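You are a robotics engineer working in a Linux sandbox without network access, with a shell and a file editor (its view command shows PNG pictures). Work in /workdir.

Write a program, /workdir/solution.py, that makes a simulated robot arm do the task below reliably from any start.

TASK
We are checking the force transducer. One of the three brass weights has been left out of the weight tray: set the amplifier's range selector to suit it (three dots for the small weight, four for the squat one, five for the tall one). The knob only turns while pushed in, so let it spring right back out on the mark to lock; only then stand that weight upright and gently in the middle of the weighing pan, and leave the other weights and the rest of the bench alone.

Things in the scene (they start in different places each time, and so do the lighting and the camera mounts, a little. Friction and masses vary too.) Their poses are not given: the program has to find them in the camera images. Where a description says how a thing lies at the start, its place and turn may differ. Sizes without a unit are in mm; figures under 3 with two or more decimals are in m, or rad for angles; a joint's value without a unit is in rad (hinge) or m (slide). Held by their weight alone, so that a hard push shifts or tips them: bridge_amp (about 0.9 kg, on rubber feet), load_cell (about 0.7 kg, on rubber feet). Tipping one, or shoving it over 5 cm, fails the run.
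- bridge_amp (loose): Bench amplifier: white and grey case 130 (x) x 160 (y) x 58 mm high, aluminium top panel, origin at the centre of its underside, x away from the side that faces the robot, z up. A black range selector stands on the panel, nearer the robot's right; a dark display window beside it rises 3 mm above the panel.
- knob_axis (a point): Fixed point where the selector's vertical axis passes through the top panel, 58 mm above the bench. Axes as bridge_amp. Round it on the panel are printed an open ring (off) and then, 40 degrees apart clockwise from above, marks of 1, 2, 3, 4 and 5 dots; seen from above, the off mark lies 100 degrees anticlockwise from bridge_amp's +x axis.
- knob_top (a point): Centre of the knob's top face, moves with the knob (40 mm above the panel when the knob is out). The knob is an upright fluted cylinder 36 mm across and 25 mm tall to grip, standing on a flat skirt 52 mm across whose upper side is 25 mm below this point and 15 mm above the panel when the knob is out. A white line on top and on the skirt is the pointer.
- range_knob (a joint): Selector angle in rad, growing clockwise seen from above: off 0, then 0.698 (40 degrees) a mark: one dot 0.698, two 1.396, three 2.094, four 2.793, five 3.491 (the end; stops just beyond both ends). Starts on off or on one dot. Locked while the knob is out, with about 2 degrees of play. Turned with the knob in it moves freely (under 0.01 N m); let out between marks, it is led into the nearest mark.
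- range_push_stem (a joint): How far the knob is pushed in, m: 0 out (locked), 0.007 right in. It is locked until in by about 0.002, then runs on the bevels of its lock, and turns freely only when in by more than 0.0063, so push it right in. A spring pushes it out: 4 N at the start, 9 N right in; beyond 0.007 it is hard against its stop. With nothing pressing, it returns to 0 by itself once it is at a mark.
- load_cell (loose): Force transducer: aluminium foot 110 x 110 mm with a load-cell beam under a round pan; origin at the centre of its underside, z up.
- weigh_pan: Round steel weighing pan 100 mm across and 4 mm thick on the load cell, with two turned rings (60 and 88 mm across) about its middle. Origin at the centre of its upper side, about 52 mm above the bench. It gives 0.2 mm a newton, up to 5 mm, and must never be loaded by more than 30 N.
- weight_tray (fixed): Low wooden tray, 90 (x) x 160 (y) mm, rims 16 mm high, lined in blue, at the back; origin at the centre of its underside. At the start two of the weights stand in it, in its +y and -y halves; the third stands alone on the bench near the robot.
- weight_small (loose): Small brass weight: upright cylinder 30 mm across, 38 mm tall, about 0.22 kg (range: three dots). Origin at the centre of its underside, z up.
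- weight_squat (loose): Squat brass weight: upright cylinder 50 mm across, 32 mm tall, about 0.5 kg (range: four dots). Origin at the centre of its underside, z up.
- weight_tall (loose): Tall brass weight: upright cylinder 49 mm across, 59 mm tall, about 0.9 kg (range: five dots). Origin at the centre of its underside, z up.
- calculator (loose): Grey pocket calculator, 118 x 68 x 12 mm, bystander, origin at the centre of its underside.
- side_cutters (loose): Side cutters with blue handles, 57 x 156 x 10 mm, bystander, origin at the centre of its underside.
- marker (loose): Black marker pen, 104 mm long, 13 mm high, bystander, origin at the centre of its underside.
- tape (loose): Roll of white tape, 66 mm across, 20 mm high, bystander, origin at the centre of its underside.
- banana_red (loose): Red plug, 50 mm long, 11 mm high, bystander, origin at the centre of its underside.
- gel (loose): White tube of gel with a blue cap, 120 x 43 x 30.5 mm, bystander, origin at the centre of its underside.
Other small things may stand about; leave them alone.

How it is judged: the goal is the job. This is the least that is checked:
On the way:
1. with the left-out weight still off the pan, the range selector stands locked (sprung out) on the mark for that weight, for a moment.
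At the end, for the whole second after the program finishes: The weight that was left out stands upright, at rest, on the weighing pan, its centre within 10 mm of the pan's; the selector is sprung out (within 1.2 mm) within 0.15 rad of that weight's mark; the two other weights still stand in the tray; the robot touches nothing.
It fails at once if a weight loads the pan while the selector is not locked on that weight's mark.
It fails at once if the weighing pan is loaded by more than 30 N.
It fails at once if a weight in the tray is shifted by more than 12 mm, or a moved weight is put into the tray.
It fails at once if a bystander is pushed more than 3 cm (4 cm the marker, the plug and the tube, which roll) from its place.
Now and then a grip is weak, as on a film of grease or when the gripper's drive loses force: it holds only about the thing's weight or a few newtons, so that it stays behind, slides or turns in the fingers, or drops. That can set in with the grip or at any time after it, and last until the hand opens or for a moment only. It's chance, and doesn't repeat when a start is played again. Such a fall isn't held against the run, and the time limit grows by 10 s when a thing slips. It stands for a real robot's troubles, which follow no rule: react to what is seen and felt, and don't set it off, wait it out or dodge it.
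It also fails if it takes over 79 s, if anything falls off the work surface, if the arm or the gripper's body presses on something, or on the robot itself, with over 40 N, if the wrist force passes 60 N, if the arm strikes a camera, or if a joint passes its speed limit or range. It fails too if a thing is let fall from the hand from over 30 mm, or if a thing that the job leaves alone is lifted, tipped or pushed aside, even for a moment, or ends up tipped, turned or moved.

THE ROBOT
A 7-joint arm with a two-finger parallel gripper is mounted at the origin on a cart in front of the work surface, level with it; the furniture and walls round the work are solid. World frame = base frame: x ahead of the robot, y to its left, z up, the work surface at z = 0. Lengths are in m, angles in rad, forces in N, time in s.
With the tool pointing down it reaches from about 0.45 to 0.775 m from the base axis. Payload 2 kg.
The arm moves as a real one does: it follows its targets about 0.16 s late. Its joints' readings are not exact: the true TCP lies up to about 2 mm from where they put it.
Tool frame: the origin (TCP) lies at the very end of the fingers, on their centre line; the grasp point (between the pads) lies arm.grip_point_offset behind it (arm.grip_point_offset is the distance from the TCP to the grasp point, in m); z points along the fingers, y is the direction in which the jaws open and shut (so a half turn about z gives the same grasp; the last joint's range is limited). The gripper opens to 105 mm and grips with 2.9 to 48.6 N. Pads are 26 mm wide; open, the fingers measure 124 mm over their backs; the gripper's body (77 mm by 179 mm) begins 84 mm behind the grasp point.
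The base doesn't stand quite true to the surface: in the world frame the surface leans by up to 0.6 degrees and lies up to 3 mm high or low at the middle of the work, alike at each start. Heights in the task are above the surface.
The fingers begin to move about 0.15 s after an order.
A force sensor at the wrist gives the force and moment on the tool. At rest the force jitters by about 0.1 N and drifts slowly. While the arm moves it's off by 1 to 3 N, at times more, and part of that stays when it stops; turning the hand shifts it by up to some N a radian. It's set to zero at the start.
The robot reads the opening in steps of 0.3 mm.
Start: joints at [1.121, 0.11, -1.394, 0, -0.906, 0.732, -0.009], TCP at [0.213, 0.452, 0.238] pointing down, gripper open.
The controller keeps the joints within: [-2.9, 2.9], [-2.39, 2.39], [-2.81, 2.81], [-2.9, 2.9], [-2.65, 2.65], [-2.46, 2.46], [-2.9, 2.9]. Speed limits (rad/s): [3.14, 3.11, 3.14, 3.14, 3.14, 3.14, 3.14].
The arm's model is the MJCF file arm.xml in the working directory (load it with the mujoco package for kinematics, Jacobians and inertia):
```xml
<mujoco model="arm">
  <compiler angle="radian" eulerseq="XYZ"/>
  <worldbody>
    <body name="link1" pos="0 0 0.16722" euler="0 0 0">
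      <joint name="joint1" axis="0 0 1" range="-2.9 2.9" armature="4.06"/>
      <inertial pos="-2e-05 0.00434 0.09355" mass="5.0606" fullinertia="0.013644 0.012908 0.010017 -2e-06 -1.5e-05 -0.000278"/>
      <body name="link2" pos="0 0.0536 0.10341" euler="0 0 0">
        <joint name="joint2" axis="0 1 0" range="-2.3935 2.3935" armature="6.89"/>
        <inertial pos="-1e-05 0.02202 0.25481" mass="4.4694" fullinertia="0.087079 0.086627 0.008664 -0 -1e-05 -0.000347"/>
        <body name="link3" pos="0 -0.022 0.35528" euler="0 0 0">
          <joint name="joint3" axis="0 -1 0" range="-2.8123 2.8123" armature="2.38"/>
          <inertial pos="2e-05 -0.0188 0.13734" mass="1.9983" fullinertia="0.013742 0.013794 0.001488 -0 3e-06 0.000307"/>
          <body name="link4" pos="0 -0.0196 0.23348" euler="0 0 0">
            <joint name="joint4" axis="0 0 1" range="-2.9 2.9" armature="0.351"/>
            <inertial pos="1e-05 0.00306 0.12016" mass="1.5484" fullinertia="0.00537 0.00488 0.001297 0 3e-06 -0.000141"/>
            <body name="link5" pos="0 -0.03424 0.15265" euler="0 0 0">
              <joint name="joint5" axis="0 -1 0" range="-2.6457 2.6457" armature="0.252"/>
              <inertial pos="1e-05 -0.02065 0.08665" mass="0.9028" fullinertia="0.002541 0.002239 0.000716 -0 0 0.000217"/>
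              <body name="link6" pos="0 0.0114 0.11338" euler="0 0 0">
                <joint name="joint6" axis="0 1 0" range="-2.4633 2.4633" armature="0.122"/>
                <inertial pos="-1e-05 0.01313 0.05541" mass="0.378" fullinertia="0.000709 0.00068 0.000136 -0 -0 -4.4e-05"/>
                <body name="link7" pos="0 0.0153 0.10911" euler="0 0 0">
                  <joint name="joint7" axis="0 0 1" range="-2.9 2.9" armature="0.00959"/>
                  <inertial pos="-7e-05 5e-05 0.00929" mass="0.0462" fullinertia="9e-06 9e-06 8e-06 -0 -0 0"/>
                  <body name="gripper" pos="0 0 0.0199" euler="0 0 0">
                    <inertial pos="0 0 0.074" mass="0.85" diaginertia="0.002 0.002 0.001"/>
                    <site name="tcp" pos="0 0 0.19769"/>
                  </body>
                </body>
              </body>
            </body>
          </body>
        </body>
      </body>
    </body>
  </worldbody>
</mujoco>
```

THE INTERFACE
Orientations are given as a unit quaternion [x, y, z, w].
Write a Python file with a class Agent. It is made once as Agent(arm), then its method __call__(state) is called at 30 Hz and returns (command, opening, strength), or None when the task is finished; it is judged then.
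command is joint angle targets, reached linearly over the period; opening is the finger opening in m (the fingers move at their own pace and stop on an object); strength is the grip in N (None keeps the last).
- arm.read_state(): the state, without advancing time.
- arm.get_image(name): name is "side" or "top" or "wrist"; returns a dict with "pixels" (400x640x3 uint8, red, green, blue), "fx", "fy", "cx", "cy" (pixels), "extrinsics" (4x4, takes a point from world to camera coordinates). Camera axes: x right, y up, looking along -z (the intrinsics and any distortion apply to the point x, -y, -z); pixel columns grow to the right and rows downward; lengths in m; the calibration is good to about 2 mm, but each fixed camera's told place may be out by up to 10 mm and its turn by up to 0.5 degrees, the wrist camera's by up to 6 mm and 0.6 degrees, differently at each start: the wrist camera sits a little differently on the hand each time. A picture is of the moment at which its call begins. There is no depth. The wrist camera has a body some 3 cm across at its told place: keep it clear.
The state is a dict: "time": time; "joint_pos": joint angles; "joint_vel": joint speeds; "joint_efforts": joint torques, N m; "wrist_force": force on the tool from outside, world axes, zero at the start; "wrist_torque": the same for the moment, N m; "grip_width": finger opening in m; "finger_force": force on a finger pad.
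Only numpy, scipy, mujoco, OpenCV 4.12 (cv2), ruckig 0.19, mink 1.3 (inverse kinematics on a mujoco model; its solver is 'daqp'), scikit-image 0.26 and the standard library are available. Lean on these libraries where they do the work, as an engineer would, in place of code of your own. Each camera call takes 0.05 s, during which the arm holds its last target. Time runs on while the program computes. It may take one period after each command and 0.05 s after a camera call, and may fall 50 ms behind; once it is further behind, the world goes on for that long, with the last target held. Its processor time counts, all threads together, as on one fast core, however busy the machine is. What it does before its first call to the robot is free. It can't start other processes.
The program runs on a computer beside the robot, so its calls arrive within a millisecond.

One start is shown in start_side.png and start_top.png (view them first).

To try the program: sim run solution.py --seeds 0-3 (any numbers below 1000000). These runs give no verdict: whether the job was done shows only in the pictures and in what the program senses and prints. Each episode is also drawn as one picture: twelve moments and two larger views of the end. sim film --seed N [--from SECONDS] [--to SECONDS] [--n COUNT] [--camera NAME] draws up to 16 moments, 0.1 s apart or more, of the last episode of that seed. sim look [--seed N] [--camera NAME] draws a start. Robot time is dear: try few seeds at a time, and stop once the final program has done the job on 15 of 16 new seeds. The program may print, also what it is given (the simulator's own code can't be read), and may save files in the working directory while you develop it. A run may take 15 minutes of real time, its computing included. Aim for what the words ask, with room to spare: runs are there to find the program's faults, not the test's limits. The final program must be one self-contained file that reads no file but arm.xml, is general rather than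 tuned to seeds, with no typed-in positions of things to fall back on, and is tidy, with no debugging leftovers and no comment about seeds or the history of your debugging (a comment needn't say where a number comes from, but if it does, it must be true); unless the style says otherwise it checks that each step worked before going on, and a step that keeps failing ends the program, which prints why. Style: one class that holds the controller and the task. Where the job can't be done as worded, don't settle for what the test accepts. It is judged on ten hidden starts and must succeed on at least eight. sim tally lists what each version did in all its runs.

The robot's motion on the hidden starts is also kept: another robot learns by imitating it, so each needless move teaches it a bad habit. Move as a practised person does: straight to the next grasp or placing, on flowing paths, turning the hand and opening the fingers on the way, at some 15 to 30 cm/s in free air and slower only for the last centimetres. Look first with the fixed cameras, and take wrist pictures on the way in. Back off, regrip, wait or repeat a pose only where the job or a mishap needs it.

View /workdir/start_side.png

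View /workdir/start_top.png

```bash
cd /workdir; ls -la; cat arm.xml | head -5; sim --help; sim run --help; sim look --help; sim film --help; nproc; python -V
```

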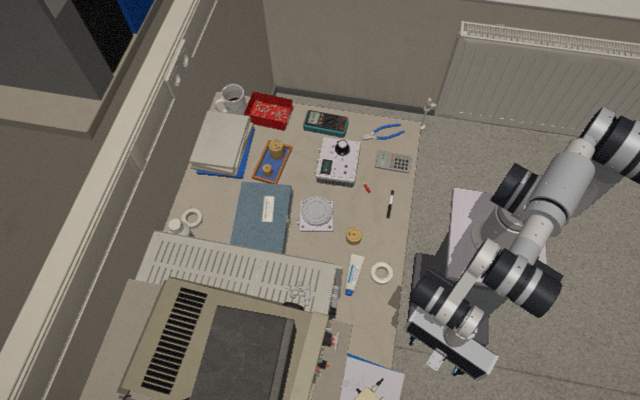

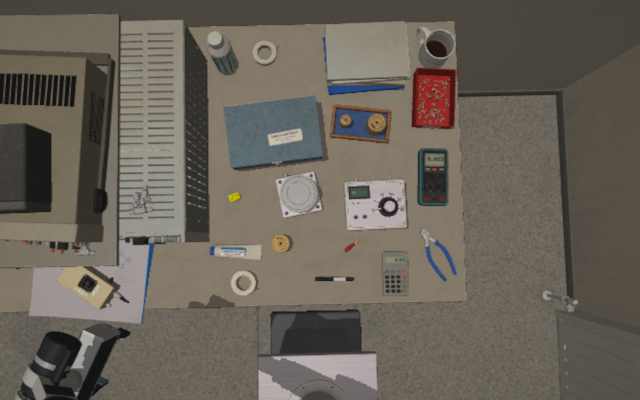

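```text
total 744
drwxr-xr-x  3 agent agent   4096 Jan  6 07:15 .
drwxr-xr-x 23 root  root    4096 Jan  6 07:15 ..
-rw-r--r--  1 agent agent   2399 Jan  1  1970 arm.xml
drwxr-xr-x  2 agent agent   4096 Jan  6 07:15 pics
-rw-r--r--  1 agent agent 439062 Jan  1  1970 start_side.png
-rw-r--r--  1 agent agent 300909 Jan  1  1970 start_top.png
<mujoco model="arm">
  <compiler angle="radian" eulerseq="XYZ"/>
  <worldbody>
    <body name="link1" pos="0 0 0.16722" euler="0 0 0">
      <joint name="joint1" axis="0 0 1" range="-2.9 2.9" armature="4.06"/>
usage: sim [-h] {run,look,film,tally} ...

positional arguments:
  {run,look,film,tally}

options:
  -h, --help            show this help message and exit
usage: sim run [-h] [--seeds SEEDS] [--film] program

positional arguments:
  program

options:
  -h, --help     show this help message and exit
  --seeds SEEDS
  --film
usage: sim look [-h] [--seed SEED] [--camera CAMERA]

options:
  -h, --help       show this help message and exit
  --seed SEED
  --camera CAMERA
usage: sim film [-h] [--seed SEED] [--from START] [--to STOP] [--n N]
                [--camera CAMERA]

options:
  -h, --help       show this help message and exit
  --seed SEED
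  --from START
  --to STOP
  --n N
  --camera CAMERA
4
Python 3.13.15
```

```bash
cd /workdir; mkdir -p dev; cat > dev/cap.py <<'E'
import numpy as np, pickle, time, os
class Agent:
    def __init__(s, arm):
        s.arm=arm
        print([a for a in dir(arm) if not a.startswith('_')], arm.grip_point_offset)
    def __call__(s, st):
        d={n:s.arm.get_image(n) for n in ('top','side','wrist')}
        d['state']=st
        print(st)
        for n in ('top','side','wrist'):
            print(n,{k:v for k,v in d[n].items() if k!='pixels'})
        i=0
        while os.path.exists(f'dev/cap{i}.pkl'): i+=1
        pickle.dump(d,open(f'dev/cap{i}.pkl','wb'))
        return None
E
time sim run dev/cap.py --seeds 0-1; ls . dev pics; sim look --seed 2; sim look --seed 2 --camera wrist; sim tally
```

```text
seed 0: ran (1.45 s)
  peaks (forces smoothed over 0.04 s; joint_speed as a share of its limit): {'wrist_N': 0.01, 'joint_speed': 0.0}
  printed:
    ['Unreachable', 'get_image', 'grip_point_offset', 'read_state'] 0.0115
    {'time': 0.0, 'joint_pos': array([ 1.12109069e+00,  1.10651378e-01, -1.39453222e+00,  8.21219107e-05,
           -9.06102549e-01,  7.31668790e-01, -8.87593413e-03]), 'joint_vel': array([-0.00118919, -0.00055191, -0.00112415, -0.0003226 ,  0.00084421,
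            0.002329  ,  0.00012173]), 'joint_efforts': array([-1.24090599e-01, -3.05307954e+01,  2.05278197e+01, -5.56301488e-01,
            1.46205678e+00, -6.40388505e-03,  2.02878242e-02]), 'wrist_force': array([0., 0., 0.]), 'wrist_torque': array([-0.00241758, -0.00156378, -0.00363643]), 'finger_force': 0.0, 'grip_width': 0.105184}
    top {'fx': 509.96950785742234, 'fy': 509.96950785742234, 'cx': 314.0776782795455, 'cy': 204.79202701542317, 'extrinsics': array([[-1.57993917e-04, -9.99999974e-01,  1.61846321e-04,
             1.21442032e-02],
           [ 9.97814752e-01, -1.46954921e-04,  6.60734446e-02,
            -5.77875721e-01],
           [-6.60734191e-02,  1.71931849e-04,  9.97814749e-01,
            -1.36148286e+00],
           [ 0.00000000e+00,  0.00000000e+00,  0.00000000e+00,
             1.00000000e+00]])}
    side {'fx': 478.10163224700466, 'fy': 478.10163224700466, 'cx': 318.193816395292, 'cy': 195.418360435405, 'extrinsics': array([[-0.98646332, -0.1639727 ,  0.00175104,  0.53767144],
           [ 0.14424035, -0.86257453,  0.48493288, -0.13074156],
           [-0.07800535,  0.47862107,  0.87454962, -1.52615674],
           [ 0.        ,  0.        ,  0.        ,  1.        ]])}
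    wrist {'fx': 426.6574769959443, 'fy': 426.6574769959443, 'cx': 319.12372896690107, 'cy': 196.08127438669078, 'extrinsics': array([[ 9.04288701e-01, -4.26921425e-01, -2.03695468e-04,
            -2.06874538e-02],
           [ 4.11625832e-01,  8.72016530e-01, -2.64860994e-01,
            -4.48418584e-01],
           [ 1.13252459e-01,  2.39426958e-01,  9.64286582e-01,
            -5.53424324e-01],
           [ 0.00000000e+00,  0.00000000e+00,  0.00000000e+00,
             1.00000000e+00]])}
seed 1: ran (1.45 s)
  peaks (forces smoothed over 0.04 s; joint_speed as a share of its limit): {'wrist_N': 0.01, 'joint_speed': 0.0}
  printed:
    ['Unreachable', 'get_image', 'grip_point_offset', 'read_state'] 0.0115
    {'time': 0.0, 'joint_pos': array([ 1.12110615e+00,  1.10665543e-01, -1.39455378e+00,  6.67360999e-05,
           -9.06098183e-01,  7.31709675e-01, -8.90648612e-03]), 'joint_vel': array([-1.00912607e-03, -9.46145467e-05,  1.22512571e-03,  7.42648533e-04,
            9.98779961e-04,  1.39432721e-03,  4.74512241e-04]), 'joint_efforts': array([-1.21143663e-01, -3.05088674e+01,  2.05383613e+01, -5.30198656e-01,
            1.48158996e+00,  2.01800347e-03,  1.99444906e-02]), 'wrist_force': array([0., 0., 0.]), 'wrist_torque': array([ 0.00358846, -0.00821024,  0.00242908]), 'finger_force': 0.0, 'grip_width': 0.105184}
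    top {'fx': 509.96950785742234, 'fy': 509.96950785742234, 'cx': 314.0776782795455, 'cy': 204.79202701542317, 'extrinsics': array([[-0.01914308, -0.99981474,  0.00200668,  0.00954957],
           [ 0.99894011, -0.01904223,  0.04190516, -0.53908878],
           [-0.04185919,  0.00280675,  0.99911958, -1.36767508],
           [ 0.        ,  0.        ,  0.        ,  1.        ]])}
    side {'fx': 478.10163224700466, 'fy': 478.10163224700466, 'cx': 318.193816395292, 'cy': 195.418360435405, 'extrinsics': array([[-0.99030885, -0.13885482,  0.00277676,  0.53836135],
           [ 0.12288347, -0.86673487,  0.48339458, -0.12612298],
           [-0.06471495,  0.47905115,  0.87539818, -1.55505512],
           [ 0.        ,  0.        ,  0.        ,  1.        ]])}
    wrist {'fx': 426.6574769959443, 'fy': 426.6574769959443, 'cx': 319.12372896690107, 'cy': 196.08127438669078, 'extrinsics': array([[ 9.04288701e-01, -4.26921425e-01, -2.03695468e-04,
            -2.06841517e-02],
           [ 4.11625832e-01,  8.72016530e-01, -2.64860994e-01,
            -4.48419197e-01],
           [ 1.13252459e-01,  2.39426958e-01,  9.64286582e-01,
            -5.53423303e-01],
           [ 0.00000000e+00,  0.00000000e+00,  0.00000000e+00,
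             1.00000000e+00]])}
2 run
.:
arm.xml
dev
pics
start_side.png
start_top.png

dev:
cap.py
cap0.pkl
cap1.pkl

pics:
picture: /workdir/pics/look_1.png
picture: /workdir/pics/look_2.png
version 1, dev/cap.py: 2 runs, on seeds 0-1; peak wrist force 0 N, highest fall 0 mm, largest shift of a thing to be left alone 0 mm
The program as it stands hasn't run.

real	0m23.840s
user	0m0.087s
sys	0m0.052s
```

```bash
cd /workdir; for s in 3 4 5 6 7 8; do sim look --seed $s --camera top; done; cat > dev/v.py <<'E'
import pickle,cv2,numpy as np
rows=[]
for i in (0,1):
    d=pickle.load(open(f'dev/cap{i}.pkl','rb'))
    t=d['top']['pixels'][80:320,190:490]; s=d['side']['pixels'][80:320,190:490]
    rows.append(np.hstack([cv2.resize(x,None,fx=3,fy=3,interpolation=cv2.INTER_CUBIC) for x in (t,s)]))
    for n in ('top','side','wrist'): print(n,np.linalg.inv(d[n]['extrinsics'])[:3,3])
cv2.imwrite('dev/o.png',np.vstack(rows)[...,::-1])
cv2.imwrite('dev/w.png',d['wrist']['pixels'][...,::-1])
E
python dev/v.py; python -c "
import cv2,glob
for f in sorted(glob.glob('pics/*')): print(f,cv2.imread(f).shape)"
```

View /workdir/dev/o.png

View /workdir/dev/w.png

View /workdir/pics/look_1.png

```text
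picture: /workdir/pics/look_3.png
picture: /workdir/pics/look_4.png
picture: /workdir/pics/look_5.png
picture: /workdir/pics/look_6.png
picture: /workdir/pics/look_7.png
picture: /workdir/pics/look_8.png
top [0.48665701 0.01229336 1.39668795]
side [0.43020297 0.70583987 1.39715919]
wrist [0.26596477 0.5147012  0.41488684]
top [0.48145045 0.00312107 1.38904239]
side [0.44800713 0.71038983 1.42076468]
wrist [0.26596192 0.5147029  0.4148857 ]
pics/look_1.png (400, 640, 3)
pics/look_2.png (400, 640, 3)
pics/look_3.png (400, 640, 3)
pics/look_4.png (400, 640, 3)
pics/look_5.png (400, 640, 3)
pics/look_6.png (400, 640, 3)
pics/look_7.png (400, 640, 3)
pics/look_8.png (400, 640, 3)
```

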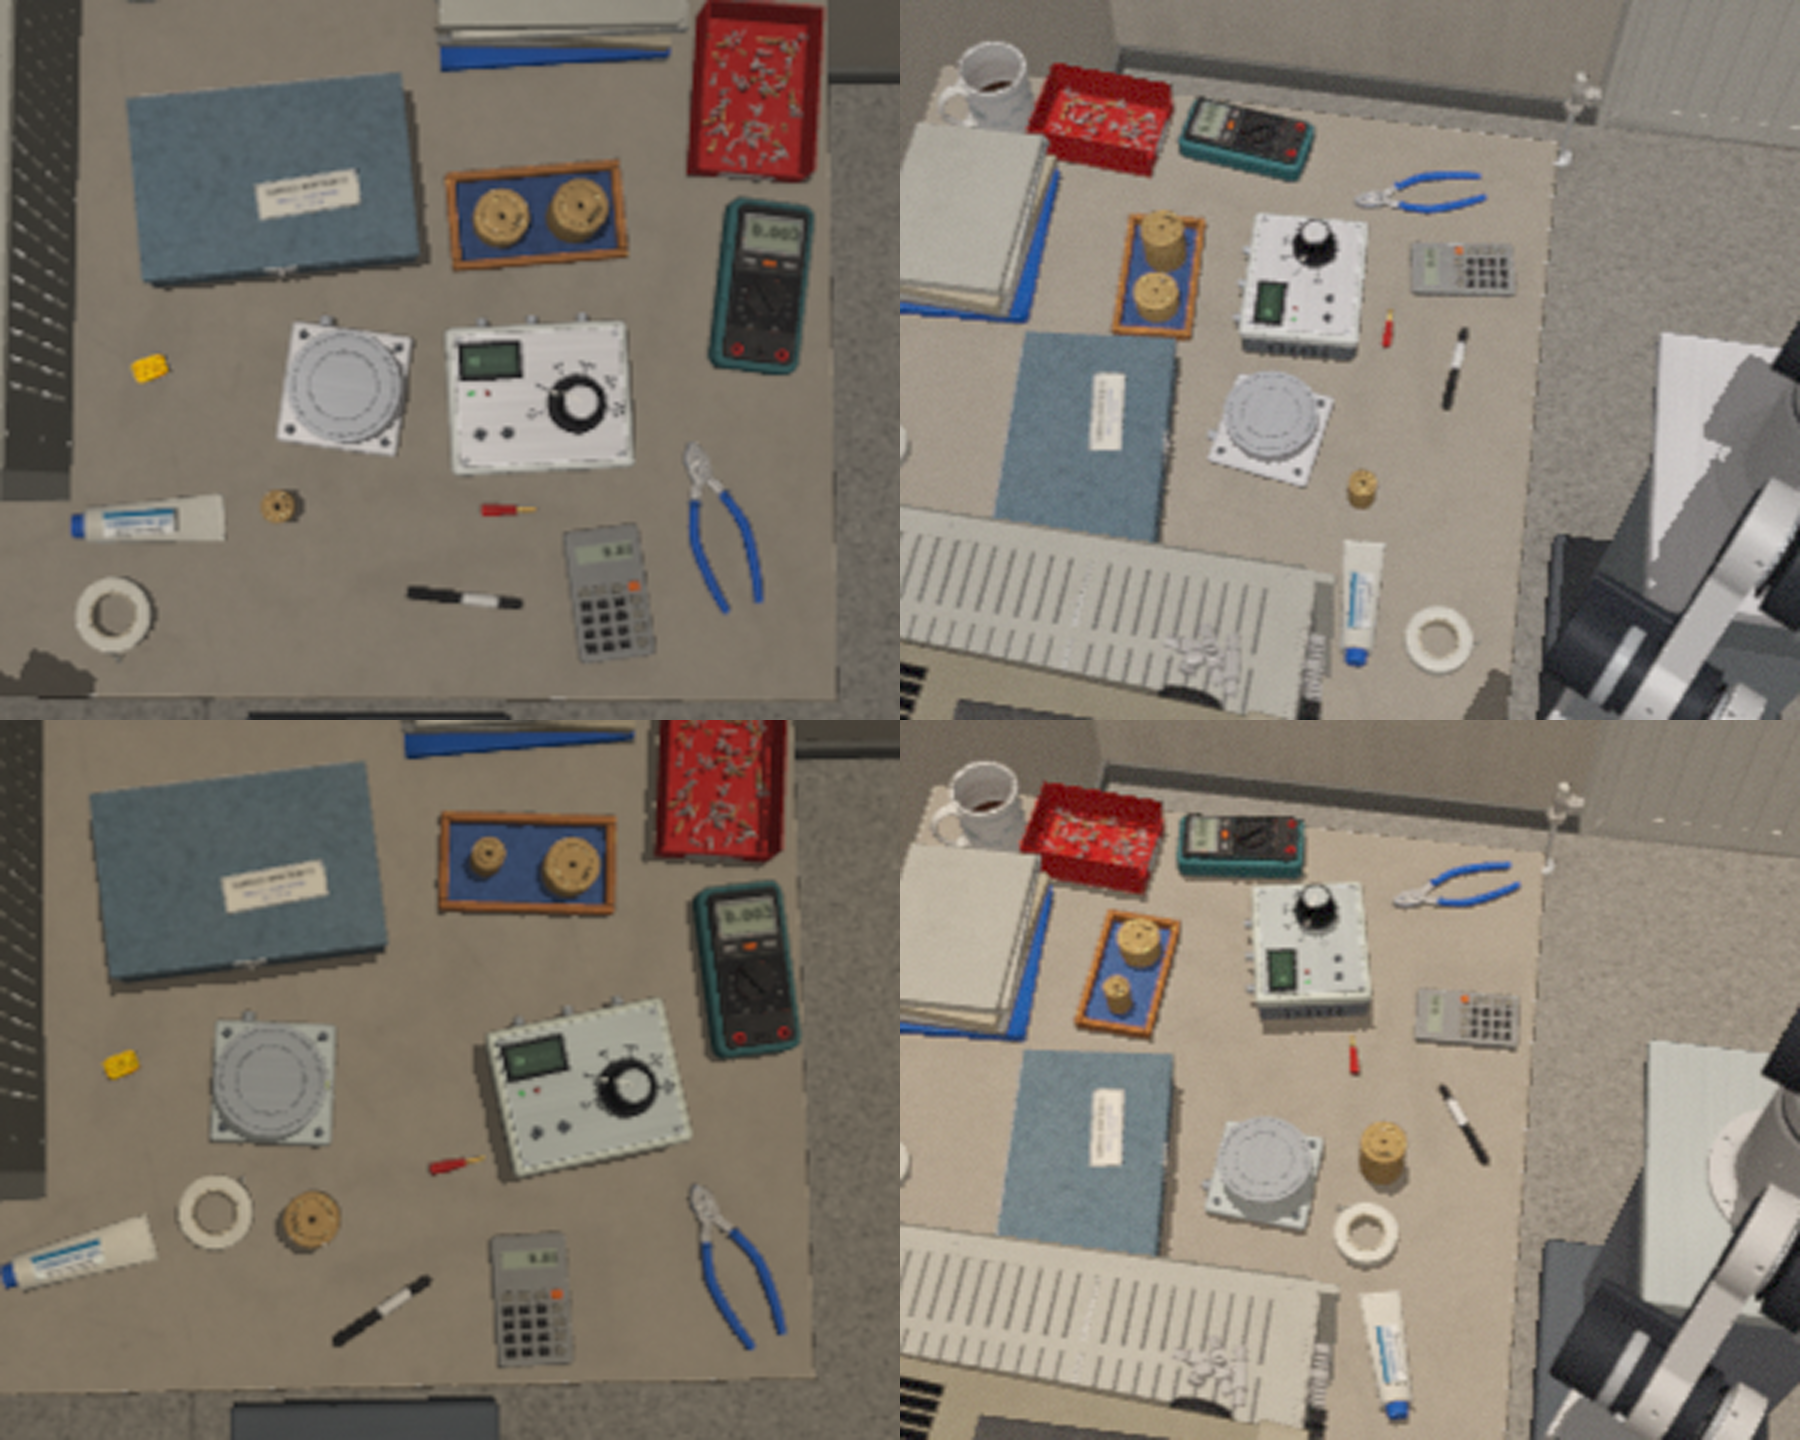

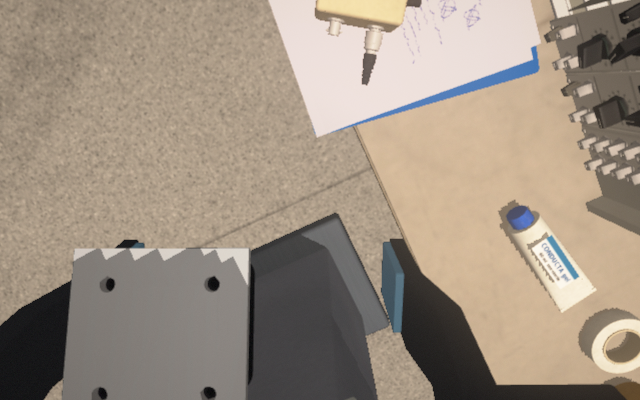

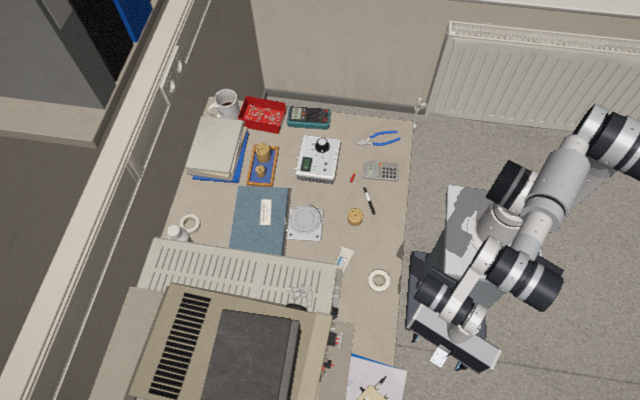

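```bash
cd /workdir; python -c "
import cv2,numpy as np
im=[cv2.resize(cv2.imread(f'pics/look_{i}.png')[80:320,180:480],None,fx=2,fy=2,interpolation=cv2.INTER_CUBIC) for i in range(3,9)]
cv2.imwrite('dev/o.png',np.vstack([np.hstack(im[:3]),np.hstack(im[3:])]))
import mujoco,pickle
m=mujoco.MjModel.from_xml_path('arm.xml');d=mujoco.MjData(m)
c=pickle.load(open('dev/cap0.pkl','rb'))
d.qpos[:]=c['state']['joint_pos'];mujoco.mj_forward(m,d)
T=np.eye(4);T[:3,:3]=d.site_xmat[0].reshape(3,3);T[:3,3]=d.site_xpos[0]
np.set_printoptions(precision=4,suppress=True)
print(T);print(np.linalg.inv(T)@np.linalg.inv(c['wrist']['extrinsics']));print(d.xpos);print(c['wrist'].keys())
"
```

View /workdir/dev/o.png

```text
[[-0.4267 -0.9044 -0.0007  0.2132]
 [-0.9044  0.4267 -0.0012  0.452 ]
 [ 0.0014  0.0001 -1.      0.2379]
 [ 0.      0.      0.      1.    ]]
[[ 0.0003 -0.9646 -0.2635 -0.079 ]
 [-1.     -0.0002 -0.0002 -0.021 ]
 [ 0.0001  0.2635 -0.9646 -0.1771]
 [ 0.      0.      0.      1.    ]]
[[ 0.      0.      0.    ]
 [ 0.      0.      0.1672]
 [-0.0483  0.0233  0.2706]
 [-0.0114  0.0491  0.6237]
 [ 0.1075  0.2504  0.639 ]
 [ 0.2046  0.3727  0.6491]
 [ 0.2272  0.4457  0.5646]
 [ 0.2133  0.4522  0.4555]
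 [ 0.2133  0.4522  0.4356]]
dict_keys(['pixels', 'fx', 'fy', 'cx', 'cy', 'extrinsics'])
```

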